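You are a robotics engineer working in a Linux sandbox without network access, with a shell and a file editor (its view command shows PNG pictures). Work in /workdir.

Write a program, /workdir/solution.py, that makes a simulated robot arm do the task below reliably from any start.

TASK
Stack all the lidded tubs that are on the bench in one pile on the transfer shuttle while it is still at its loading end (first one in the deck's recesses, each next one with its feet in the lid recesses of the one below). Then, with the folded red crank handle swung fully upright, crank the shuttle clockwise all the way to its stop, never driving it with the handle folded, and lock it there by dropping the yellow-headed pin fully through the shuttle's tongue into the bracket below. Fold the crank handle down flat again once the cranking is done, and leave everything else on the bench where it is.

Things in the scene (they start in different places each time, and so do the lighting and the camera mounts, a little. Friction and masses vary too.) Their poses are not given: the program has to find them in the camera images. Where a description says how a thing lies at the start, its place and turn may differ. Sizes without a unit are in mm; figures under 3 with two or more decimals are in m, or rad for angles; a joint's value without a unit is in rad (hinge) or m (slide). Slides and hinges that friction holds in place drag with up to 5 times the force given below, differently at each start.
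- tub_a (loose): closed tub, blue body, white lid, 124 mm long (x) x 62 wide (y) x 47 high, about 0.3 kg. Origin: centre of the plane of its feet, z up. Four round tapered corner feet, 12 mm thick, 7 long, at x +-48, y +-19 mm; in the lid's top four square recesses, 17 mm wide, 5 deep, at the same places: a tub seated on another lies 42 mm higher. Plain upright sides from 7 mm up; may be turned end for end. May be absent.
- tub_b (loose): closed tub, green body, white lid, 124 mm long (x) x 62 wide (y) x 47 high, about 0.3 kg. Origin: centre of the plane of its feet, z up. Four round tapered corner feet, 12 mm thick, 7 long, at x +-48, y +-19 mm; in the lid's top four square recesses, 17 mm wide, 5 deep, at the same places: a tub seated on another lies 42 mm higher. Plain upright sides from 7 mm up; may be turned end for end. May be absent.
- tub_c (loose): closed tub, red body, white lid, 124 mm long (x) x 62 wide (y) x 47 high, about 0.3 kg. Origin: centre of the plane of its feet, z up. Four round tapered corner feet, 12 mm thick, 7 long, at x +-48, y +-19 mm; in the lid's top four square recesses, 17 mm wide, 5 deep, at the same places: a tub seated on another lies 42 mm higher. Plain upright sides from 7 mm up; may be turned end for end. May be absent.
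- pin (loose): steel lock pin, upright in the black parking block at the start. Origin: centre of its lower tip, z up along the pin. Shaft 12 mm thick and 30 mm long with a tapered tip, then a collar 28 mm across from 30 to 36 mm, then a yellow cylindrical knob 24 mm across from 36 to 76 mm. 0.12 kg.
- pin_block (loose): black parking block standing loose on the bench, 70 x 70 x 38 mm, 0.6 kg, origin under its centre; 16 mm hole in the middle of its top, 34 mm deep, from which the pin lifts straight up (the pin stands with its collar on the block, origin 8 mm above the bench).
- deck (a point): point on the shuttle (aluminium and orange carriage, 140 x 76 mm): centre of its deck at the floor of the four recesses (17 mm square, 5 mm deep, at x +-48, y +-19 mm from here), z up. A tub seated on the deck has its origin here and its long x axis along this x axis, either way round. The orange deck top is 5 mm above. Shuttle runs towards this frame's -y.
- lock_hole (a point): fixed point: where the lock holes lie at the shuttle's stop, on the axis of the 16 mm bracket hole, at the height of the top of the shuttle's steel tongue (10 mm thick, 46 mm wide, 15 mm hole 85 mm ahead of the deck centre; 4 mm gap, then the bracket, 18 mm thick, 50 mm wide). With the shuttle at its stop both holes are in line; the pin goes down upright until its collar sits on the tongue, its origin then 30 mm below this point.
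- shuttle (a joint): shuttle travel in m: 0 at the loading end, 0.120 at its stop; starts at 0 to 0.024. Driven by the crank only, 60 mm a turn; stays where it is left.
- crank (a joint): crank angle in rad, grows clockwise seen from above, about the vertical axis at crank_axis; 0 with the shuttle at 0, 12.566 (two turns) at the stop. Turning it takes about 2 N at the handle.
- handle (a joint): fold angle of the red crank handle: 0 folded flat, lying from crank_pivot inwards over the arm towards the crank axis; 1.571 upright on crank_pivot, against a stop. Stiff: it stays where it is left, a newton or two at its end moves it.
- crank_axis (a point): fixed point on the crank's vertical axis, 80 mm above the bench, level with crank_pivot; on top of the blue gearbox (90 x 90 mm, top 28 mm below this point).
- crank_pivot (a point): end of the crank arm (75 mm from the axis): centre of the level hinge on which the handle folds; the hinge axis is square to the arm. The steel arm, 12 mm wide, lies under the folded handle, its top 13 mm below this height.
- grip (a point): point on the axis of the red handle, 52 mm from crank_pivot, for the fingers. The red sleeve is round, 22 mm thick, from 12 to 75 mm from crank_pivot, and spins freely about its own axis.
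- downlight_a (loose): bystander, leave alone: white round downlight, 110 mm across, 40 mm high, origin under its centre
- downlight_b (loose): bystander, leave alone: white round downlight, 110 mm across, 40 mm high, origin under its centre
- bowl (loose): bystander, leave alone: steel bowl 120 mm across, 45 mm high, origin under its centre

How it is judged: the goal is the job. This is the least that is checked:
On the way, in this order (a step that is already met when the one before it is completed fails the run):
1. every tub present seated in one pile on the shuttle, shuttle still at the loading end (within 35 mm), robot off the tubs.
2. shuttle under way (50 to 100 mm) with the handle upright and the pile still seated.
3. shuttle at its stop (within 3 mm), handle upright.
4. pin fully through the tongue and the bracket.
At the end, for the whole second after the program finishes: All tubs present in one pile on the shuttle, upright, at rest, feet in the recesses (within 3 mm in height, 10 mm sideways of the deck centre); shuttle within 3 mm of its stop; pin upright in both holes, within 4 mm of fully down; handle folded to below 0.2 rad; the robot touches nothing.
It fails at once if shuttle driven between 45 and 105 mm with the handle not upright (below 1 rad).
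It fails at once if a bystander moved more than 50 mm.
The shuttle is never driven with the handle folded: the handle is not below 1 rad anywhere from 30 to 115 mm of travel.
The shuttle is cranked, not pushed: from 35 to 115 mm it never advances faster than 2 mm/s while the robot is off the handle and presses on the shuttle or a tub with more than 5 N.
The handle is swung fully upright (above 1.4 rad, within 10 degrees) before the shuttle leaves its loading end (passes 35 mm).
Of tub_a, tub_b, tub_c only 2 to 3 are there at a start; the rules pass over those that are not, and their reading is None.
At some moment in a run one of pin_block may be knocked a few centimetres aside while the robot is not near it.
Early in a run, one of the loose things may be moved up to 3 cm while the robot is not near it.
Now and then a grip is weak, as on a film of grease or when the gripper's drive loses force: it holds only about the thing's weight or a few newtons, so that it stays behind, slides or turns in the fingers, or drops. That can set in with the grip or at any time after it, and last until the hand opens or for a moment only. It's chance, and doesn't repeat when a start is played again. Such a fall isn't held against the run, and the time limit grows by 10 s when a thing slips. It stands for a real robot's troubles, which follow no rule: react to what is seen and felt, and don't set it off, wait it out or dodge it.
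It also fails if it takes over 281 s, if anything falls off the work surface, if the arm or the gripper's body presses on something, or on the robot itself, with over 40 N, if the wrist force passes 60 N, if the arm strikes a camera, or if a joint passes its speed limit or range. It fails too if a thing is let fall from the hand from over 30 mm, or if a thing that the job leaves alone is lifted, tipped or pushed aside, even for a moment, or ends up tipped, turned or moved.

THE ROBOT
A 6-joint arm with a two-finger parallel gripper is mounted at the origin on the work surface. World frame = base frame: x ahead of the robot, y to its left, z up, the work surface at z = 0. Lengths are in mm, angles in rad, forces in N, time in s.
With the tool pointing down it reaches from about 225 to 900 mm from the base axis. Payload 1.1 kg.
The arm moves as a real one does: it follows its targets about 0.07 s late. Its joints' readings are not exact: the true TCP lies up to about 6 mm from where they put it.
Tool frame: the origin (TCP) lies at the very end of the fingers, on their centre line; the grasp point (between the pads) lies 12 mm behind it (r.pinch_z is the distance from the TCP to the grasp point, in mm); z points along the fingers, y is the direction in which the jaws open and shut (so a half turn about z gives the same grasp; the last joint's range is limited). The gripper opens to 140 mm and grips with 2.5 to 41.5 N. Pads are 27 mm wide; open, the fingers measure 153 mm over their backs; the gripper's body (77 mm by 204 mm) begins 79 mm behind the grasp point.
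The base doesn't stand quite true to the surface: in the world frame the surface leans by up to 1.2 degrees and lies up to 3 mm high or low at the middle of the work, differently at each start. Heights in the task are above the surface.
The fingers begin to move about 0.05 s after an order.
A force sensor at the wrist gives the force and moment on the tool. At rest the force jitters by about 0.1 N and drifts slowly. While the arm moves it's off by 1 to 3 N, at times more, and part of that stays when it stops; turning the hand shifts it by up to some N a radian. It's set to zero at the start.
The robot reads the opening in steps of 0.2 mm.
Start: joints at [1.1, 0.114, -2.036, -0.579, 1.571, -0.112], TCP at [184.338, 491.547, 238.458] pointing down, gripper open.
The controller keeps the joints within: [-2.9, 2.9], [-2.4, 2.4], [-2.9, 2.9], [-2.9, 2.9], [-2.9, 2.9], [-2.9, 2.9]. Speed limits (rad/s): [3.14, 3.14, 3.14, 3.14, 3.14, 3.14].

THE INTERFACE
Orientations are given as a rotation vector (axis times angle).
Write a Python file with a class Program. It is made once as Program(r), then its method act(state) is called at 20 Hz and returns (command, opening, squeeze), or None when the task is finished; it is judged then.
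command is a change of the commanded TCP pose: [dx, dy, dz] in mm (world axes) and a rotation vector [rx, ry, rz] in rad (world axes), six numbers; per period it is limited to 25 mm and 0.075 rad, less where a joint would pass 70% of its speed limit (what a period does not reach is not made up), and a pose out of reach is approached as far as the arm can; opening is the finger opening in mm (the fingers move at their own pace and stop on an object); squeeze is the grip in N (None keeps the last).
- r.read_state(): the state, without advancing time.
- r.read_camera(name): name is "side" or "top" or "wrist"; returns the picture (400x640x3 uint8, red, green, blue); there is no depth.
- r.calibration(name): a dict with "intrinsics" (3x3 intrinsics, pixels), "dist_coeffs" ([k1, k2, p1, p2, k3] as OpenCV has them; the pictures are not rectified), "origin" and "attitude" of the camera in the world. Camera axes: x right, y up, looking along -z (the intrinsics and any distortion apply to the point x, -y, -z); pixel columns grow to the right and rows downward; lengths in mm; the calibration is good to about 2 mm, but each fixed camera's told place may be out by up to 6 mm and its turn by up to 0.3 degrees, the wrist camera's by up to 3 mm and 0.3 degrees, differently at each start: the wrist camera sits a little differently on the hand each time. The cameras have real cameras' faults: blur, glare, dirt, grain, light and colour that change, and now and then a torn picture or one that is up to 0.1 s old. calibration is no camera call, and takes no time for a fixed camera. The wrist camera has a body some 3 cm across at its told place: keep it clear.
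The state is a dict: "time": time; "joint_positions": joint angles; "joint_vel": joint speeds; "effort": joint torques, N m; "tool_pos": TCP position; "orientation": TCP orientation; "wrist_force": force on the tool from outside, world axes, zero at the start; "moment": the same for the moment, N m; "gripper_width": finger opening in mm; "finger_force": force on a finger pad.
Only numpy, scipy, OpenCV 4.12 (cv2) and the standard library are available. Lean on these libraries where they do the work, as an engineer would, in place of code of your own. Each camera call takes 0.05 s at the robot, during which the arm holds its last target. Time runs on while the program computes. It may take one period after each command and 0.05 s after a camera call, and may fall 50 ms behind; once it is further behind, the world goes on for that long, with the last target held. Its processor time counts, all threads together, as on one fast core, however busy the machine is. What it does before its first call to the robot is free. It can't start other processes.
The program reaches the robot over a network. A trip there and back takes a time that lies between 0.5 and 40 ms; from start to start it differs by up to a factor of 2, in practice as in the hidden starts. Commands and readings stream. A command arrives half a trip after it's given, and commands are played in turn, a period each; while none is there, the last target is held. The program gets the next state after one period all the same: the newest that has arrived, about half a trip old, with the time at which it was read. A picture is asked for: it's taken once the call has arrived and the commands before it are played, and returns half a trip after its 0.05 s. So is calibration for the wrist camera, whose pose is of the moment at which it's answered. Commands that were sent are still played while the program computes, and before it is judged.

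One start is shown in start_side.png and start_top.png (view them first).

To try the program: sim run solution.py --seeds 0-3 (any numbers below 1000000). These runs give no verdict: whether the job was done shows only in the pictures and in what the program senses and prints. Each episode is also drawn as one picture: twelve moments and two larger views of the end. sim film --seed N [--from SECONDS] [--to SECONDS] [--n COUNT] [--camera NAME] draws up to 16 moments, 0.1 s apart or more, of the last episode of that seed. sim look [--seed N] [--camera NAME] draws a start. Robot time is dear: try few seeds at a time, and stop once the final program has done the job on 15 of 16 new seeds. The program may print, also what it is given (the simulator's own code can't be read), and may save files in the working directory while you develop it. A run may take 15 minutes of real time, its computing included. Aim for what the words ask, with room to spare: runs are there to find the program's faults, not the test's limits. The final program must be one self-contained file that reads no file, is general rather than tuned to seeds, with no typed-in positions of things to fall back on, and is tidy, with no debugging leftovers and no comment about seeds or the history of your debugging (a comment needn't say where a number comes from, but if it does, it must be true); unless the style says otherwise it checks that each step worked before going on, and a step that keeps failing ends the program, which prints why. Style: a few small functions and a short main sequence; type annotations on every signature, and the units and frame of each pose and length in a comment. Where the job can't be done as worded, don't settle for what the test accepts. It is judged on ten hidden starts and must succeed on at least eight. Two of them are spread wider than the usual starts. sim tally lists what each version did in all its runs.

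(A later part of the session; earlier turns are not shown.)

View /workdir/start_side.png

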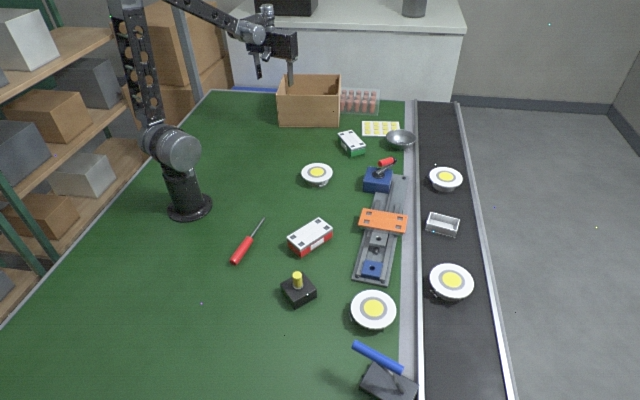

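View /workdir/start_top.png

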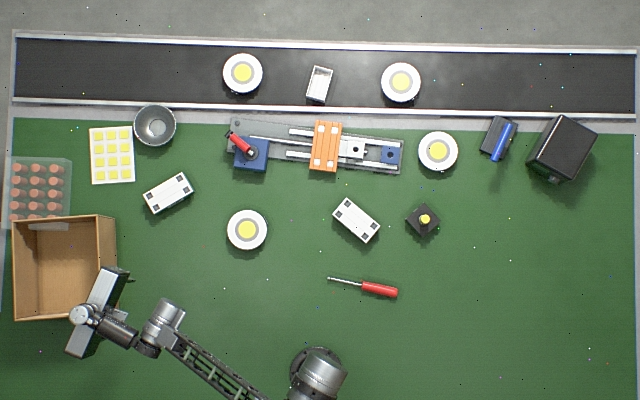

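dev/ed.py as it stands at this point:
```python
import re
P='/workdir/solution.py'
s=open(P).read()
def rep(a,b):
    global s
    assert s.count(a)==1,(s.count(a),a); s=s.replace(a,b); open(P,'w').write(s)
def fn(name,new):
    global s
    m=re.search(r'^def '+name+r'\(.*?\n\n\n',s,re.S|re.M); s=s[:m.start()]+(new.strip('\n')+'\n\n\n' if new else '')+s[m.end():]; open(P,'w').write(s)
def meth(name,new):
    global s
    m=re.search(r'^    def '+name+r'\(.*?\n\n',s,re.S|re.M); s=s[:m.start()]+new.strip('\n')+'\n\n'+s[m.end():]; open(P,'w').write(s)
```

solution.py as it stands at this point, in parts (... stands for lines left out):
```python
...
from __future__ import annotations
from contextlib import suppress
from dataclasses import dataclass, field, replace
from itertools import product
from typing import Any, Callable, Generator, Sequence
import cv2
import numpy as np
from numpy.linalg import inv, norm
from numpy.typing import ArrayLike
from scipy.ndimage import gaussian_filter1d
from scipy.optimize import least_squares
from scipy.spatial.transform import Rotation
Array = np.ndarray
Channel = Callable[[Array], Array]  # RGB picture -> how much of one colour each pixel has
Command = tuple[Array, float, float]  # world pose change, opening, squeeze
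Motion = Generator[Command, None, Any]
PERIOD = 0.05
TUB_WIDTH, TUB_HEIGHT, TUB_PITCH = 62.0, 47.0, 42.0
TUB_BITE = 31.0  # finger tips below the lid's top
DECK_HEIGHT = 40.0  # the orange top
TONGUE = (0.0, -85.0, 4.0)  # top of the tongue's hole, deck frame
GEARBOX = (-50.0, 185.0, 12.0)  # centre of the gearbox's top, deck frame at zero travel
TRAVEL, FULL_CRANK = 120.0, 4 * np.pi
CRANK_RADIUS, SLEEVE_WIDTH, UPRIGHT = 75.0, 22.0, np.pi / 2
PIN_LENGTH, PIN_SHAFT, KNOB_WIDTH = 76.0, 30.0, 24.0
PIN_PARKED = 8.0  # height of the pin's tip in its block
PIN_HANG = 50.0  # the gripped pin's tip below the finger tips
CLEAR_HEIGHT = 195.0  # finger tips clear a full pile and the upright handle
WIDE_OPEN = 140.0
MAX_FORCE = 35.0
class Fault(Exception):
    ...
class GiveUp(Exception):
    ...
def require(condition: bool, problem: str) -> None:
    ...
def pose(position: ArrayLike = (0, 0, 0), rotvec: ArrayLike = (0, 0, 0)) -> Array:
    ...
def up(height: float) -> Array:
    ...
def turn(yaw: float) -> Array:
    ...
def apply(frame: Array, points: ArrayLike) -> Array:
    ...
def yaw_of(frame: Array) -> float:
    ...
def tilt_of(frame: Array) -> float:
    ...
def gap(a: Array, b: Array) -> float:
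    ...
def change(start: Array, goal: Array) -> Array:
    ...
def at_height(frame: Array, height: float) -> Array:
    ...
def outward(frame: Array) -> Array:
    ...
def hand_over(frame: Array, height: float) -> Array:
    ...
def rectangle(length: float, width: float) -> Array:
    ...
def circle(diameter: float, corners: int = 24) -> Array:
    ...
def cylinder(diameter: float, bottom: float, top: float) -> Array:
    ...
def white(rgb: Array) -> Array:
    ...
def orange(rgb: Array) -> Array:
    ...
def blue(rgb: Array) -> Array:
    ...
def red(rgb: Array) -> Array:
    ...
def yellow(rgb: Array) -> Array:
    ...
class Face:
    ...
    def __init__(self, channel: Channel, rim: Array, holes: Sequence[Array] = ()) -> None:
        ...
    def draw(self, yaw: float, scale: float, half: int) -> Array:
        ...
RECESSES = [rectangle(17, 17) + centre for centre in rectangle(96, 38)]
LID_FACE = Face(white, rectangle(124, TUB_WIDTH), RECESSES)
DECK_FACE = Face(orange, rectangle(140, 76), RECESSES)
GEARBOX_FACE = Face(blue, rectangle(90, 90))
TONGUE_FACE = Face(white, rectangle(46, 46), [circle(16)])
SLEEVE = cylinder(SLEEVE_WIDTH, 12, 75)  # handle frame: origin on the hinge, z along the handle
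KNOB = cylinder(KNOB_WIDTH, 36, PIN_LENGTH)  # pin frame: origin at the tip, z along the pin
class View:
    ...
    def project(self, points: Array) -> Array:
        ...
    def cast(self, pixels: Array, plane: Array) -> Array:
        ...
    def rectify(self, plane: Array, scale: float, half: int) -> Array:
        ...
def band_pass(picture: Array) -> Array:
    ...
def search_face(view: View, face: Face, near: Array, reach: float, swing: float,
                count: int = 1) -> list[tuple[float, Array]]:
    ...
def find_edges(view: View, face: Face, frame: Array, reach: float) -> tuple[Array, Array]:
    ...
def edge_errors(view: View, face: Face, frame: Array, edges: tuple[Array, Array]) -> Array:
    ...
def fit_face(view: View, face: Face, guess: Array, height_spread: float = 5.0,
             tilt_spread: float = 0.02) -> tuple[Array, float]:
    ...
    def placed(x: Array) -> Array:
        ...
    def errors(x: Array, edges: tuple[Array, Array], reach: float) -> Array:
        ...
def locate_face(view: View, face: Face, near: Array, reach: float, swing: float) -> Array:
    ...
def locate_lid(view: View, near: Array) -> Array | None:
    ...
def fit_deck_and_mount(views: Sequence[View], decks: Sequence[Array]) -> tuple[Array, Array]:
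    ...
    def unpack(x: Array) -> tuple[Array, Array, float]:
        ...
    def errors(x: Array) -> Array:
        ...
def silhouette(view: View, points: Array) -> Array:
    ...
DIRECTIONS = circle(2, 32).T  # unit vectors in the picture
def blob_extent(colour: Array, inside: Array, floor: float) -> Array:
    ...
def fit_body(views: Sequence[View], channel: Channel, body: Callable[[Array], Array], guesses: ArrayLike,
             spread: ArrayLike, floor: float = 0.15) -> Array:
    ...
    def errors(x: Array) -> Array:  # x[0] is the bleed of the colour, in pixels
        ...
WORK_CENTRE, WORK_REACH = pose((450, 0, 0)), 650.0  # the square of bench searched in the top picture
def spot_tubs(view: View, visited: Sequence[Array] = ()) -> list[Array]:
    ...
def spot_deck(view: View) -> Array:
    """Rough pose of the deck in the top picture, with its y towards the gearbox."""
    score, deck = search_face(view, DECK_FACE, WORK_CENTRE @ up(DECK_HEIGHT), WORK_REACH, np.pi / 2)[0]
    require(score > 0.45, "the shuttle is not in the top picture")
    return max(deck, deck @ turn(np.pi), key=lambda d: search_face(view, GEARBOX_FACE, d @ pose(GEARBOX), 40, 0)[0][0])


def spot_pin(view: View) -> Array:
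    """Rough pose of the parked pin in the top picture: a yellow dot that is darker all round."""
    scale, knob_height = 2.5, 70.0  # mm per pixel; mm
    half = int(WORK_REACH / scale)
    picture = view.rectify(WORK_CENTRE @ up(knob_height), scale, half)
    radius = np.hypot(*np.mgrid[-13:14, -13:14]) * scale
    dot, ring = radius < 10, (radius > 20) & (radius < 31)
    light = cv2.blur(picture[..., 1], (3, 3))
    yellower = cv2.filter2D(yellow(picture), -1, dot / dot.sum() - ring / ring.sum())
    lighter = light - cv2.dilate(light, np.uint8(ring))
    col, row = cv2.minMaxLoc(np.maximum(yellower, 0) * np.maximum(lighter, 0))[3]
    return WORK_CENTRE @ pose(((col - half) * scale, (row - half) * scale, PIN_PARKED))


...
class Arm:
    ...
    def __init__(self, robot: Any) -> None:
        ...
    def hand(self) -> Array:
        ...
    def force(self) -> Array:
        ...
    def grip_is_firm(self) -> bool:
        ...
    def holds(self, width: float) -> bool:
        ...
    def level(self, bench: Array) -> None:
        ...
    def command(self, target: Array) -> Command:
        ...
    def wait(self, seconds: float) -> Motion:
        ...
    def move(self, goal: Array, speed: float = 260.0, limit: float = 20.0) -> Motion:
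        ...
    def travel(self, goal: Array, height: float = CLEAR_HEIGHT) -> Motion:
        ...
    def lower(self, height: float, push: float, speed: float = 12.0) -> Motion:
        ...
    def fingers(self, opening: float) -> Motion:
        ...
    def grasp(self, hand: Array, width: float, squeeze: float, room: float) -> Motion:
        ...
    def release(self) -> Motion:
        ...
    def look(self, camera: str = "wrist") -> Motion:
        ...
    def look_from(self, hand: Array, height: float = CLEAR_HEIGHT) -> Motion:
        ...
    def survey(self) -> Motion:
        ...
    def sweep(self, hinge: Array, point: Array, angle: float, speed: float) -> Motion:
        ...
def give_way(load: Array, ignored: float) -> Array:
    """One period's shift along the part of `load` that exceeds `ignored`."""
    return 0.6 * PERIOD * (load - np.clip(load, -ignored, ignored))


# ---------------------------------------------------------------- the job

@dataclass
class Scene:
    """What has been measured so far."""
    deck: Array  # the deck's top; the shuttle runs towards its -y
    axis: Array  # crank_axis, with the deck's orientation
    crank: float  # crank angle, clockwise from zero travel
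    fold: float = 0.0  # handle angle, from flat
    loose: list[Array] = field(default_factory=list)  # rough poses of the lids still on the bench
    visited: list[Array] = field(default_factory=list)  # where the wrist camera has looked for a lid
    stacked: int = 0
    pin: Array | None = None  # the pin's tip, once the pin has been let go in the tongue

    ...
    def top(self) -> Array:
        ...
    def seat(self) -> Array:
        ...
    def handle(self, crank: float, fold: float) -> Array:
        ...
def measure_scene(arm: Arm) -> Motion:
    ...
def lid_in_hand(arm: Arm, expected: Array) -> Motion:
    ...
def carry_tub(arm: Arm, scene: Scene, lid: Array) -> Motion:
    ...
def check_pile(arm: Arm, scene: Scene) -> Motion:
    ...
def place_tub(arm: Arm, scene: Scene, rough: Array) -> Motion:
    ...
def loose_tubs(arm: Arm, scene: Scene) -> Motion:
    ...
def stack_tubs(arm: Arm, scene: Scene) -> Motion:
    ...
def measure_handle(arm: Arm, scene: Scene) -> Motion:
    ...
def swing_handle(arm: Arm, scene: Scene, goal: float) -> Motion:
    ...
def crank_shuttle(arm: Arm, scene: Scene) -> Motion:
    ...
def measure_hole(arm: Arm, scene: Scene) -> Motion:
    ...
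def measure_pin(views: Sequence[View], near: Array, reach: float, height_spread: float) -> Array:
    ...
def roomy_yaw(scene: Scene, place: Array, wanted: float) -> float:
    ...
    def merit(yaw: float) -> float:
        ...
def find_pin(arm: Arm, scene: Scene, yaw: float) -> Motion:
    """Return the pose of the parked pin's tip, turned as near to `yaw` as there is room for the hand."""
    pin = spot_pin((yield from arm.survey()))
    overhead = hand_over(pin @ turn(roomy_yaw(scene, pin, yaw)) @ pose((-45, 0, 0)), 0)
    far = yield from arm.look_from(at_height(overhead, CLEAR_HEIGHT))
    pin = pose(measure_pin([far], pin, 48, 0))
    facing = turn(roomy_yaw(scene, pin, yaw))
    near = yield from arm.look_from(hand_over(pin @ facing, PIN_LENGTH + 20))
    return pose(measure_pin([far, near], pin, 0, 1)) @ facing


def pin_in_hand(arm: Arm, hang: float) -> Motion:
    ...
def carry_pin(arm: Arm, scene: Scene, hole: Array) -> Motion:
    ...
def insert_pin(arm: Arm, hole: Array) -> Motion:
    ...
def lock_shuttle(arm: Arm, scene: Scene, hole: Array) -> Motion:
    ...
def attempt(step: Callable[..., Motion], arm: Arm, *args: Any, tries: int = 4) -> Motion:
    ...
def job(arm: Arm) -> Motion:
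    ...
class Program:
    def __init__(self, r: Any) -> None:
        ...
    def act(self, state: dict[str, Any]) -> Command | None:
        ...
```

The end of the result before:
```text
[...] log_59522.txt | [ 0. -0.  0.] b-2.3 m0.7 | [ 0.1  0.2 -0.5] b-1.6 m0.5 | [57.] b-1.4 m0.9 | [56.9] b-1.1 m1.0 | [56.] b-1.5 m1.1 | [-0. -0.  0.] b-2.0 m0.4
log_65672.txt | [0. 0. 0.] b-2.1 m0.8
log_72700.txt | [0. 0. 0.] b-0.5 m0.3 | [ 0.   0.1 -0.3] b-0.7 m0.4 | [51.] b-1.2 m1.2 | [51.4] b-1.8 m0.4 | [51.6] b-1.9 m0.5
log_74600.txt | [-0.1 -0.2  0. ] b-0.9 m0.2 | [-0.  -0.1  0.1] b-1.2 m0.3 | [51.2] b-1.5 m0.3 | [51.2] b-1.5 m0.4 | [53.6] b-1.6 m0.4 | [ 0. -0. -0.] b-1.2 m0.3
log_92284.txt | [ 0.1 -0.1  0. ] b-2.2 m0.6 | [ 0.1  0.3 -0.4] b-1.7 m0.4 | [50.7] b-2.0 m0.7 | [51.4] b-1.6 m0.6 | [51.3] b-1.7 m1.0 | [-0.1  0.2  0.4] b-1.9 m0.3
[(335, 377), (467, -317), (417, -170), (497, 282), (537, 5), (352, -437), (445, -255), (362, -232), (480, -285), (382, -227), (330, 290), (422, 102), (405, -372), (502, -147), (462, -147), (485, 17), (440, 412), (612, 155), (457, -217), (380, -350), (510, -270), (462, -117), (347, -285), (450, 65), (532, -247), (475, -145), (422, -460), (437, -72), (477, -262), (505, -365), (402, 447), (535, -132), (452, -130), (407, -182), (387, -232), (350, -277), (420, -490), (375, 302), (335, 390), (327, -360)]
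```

```bash
cd /workdir; mkdir -p dev/top dev/side; cp pics/look_*.png dev/top/; for s in $(seq 1 24); do sim look --seed $s --camera side >/dev/null; cp pics/look_$s.png dev/side/; done; for s in $(seq 41 80); do sim look --seed $s --camera top >/dev/null; cp pics/look_$s.png dev/top/; done; cd dev
cat > e4.py <<'E'
from ed import *
rep('def spot_pin(view: View)','def spot_pin(view: View, dismissed: Sequence[Array])')
rep('a yellow dot that is darker all round."""','a yellow dot, darker all round, not yet `dismissed`."""')
rep('cv2.filter2D(yellow(picture), -1','cv2.filter2D(yellow(picture).clip(0), -1')
rep('''    col, row = cv2.minMaxLoc(np.maximum(yellower, 0) * np.maximum(lighter, 0))[3]
''','''    score = (yellower.clip(0) + 3) * lighter.clip(0)
    for place in dismissed:
        cv2.circle(score, np.int32((place - WORK_CENTRE)[:2, 3] / scale + half), int(15 / scale), -1, cv2.FILLED)
    col, row = cv2.minMaxLoc(score)[3]
''')
rep('''    pin = spot_pin((yield from arm.survey()))
''','''    pin = spot_pin((yield from arm.survey()), scene.no_pin)
''')
rep('''    pin = pose(measure_pin([far], pin, 48, 0))
''','''    try:
        pin = pose(measure_pin([far], pin, 48, 0))
    except Fault:
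        scene.no_pin.append(pin)
        raise Fault("no upright pin is where the top picture showed one") from None
''')
rep('''    stacked: int = 0
''','''    stacked: int = 0
    no_pin: list[Array] = field(default_factory=list)  # where the wrist camera has found no pin
''')
E
python3 e4.py; cat > t5.py <<'E'
import sys,pickle,glob,re;sys.path.insert(0,'..')
from solution import *
C=pickle.load(open(glob.glob('cap_*')[0],'rb'));T=[]
def mk(n,s):
    c=C[n][1];return View(np.float32(cv2.imread(f'{n}/look_{s}.png')[...,::-1]),c['intrinsics'],c['dist_coeffs'],pose(c['origin'],c['attitude'])@pose(rotvec=(np.pi,0,0)))
for s in range(1,81):
    o=[[round(x[0],2) for x in search_face(mk(n,s),LID_FACE,WORK_CENTRE@up(47),650,np.pi/2,4)] for n in ['top','side'][:1+(s<25)]]
    v=mk('top',s);d=spot_deck(v)
    if s<25 or s>40: print(s,*o,round(yaw_of(d),2))
    T.append(cv2.resize(np.uint8(v.rectify(spot_pin(v,[])@up(62),2.5,24))[...,::-1],(98,98)))
cv2.imwrite('m.png',np.vstack([np.hstack(T[i:i+10]) for i in range(0,80,10)]))
E
python3 t5.py
```

View /workdir/dev/m.png

```text
1 [0.9, 0.88, 0.87, 0.45] [0.61, 0.53, 0.5, 0.44] 0.14
2 [0.92, 0.87, 0.4, 0.39] [0.39, 0.38, 0.38, 0.37] -0.14
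3 [0.88, 0.87, 0.86, 0.43] [0.43, 0.42, 0.41, 0.4] 0.0
4 [0.87, 0.83, 0.79, 0.41] [0.46, 0.46, 0.46, 0.43] -0.14
5 [0.82, 0.81, 0.81, 0.5] [0.43, 0.41, 0.41, 0.4] -0.07
6 [0.9, 0.85, 0.42, 0.41] [0.61, 0.44, 0.41, 0.41] -0.07
7 [0.9, 0.89, 0.41, 0.4] [0.61, 0.52, 0.49, 0.44] -0.07
8 [0.91, 0.84, 0.48, 0.47] [0.52, 0.43, 0.42, 0.42] 0.0
9 [0.79, 0.78, 0.78, 0.44] [0.44, 0.38, 0.37, 0.37] 0.07
10 [0.89, 0.86, 0.46, 0.44] [0.42, 0.42, 0.41, 0.39] -0.14
11 [0.81, 0.71, 0.41, 0.39] [0.42, 0.38, 0.37, 0.37] -0.07
12 [0.9, 0.84, 0.83, 0.49] [0.45, 0.42, 0.42, 0.42] -0.07
13 [0.9, 0.89, 0.89, 0.43] [0.49, 0.42, 0.39, 0.38] -0.07
14 [0.88, 0.87, 0.85, 0.43] [0.42, 0.41, 0.39, 0.38] 0.07
15 [0.87, 0.87, 0.86, 0.41] [0.59, 0.51, 0.46, 0.42] -0.14
16 [0.85, 0.85, 0.46, 0.4] [0.47, 0.41, 0.37, 0.37] 0.0
17 [0.88, 0.86, 0.45, 0.43] [0.41, 0.4, 0.4, 0.39] -0.07
18 [0.66, 0.63, 0.39, 0.39] [0.5, 0.41, 0.4, 0.39] -0.14
19 [0.89, 0.87, 0.48, 0.42] [0.41, 0.38, 0.36, 0.36] -0.14
20 [0.93, 0.89, 0.44, 0.4] [0.48, 0.46, 0.46, 0.44] 0.0
21 [0.9, 0.89, 0.87, 0.43] [0.45, 0.45, 0.42, 0.41] -0.07
22 [0.89, 0.89, 0.42, 0.41] [0.53, 0.44, 0.42, 0.42] 0.07
23 [0.89, 0.88, 0.86, 0.4] [0.47, 0.45, 0.43, 0.42] -0.14
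24 [0.89, 0.87, 0.84, 0.42] [0.46, 0.42, 0.42, 0.42] 0.0
41 [0.63, 0.5, 0.43, 0.43] 0.21
42 [0.46, 0.45, 0.43, 0.42] 3.14
43 [0.43, 0.43, 0.42, 0.41] -0.79
44 [0.47, 0.46, 0.43, 0.43] -3.0
45 [0.47, 0.44, 0.42, 0.41] 0.21
46 [0.49, 0.48, 0.46, 0.44] -3.0
Traceback (most recent call last):
  File "/workdir/dev/t5.py", line 8, in <module>
    v=mk('top',s);d=spot_deck(v)
                    ~~~~~~~~~^^^
  File "/workdir/dev/../solution.py", line 365, in spot_deck
    require(score > 0.45, "the shuttle is not in the top picture")
    ~~~~~~~^^^^^^^^^^^^^^^^^^^^^^^^^^^^^^^^^^^^^^^^^^^^^^^^^^^^^^^
  File "/workdir/dev/../solution.py", line 54, in require
    raise Fault(problem)
solution.Fault: the shuttle is not in the top picture
```

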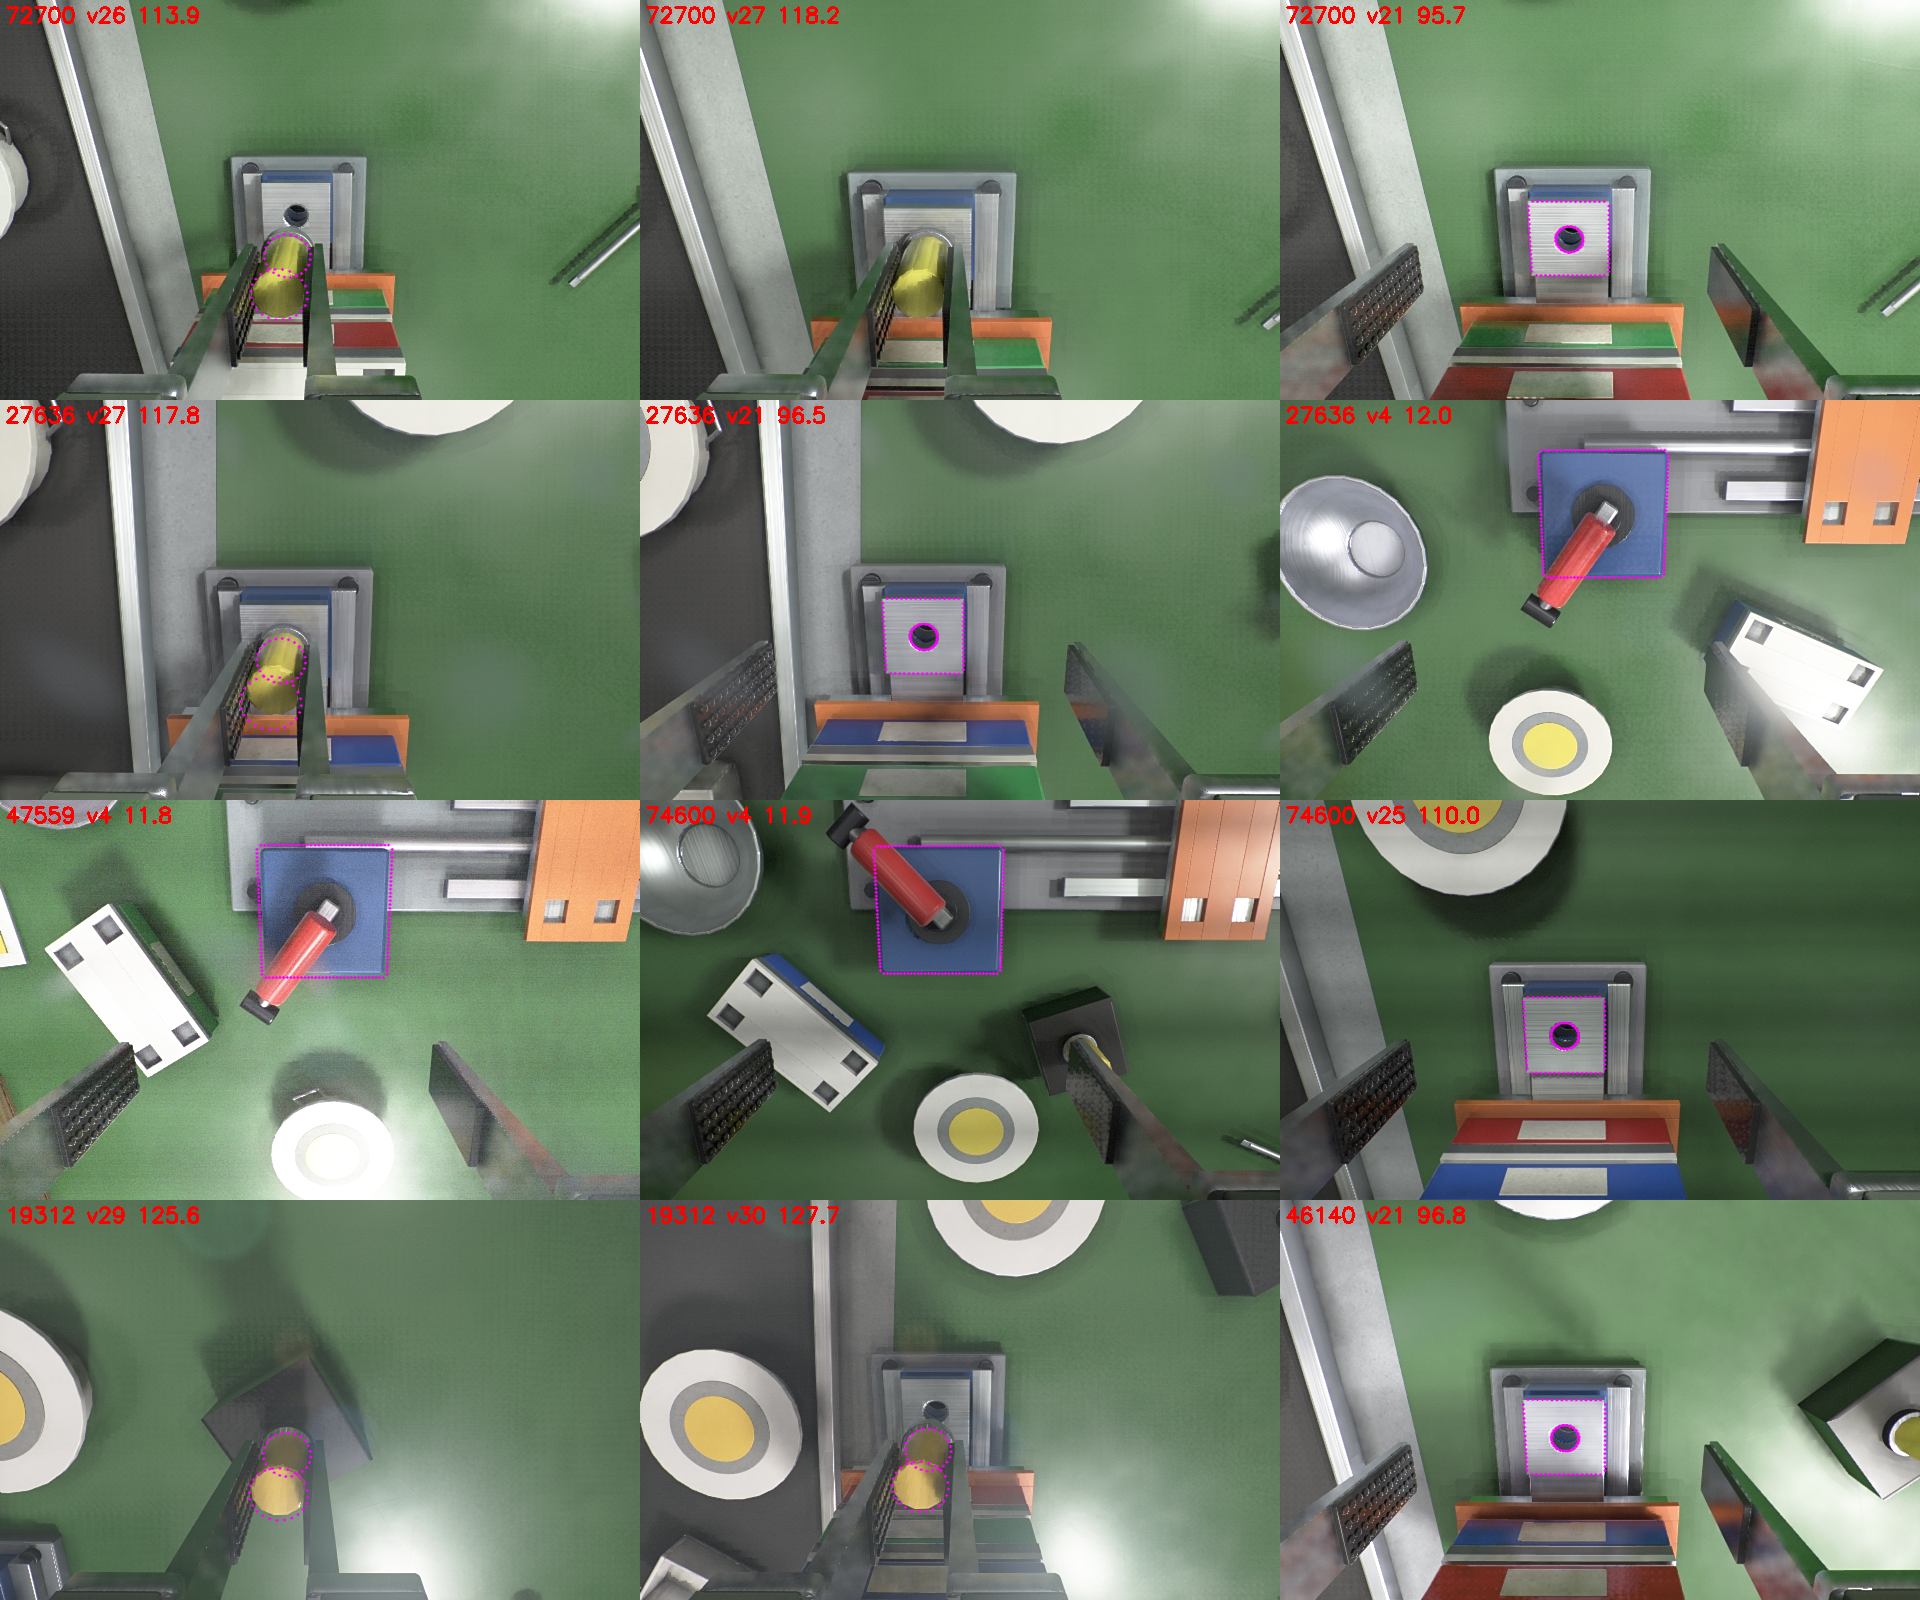

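```bash
cd /workdir; sim look --seed 81 --camera top; ls pics | grep -c look; ls -t pics | head -3
```

```text
picture: /workdir/pics/look_105.png
105
look_105.png
look_104.png
look_103.png
```

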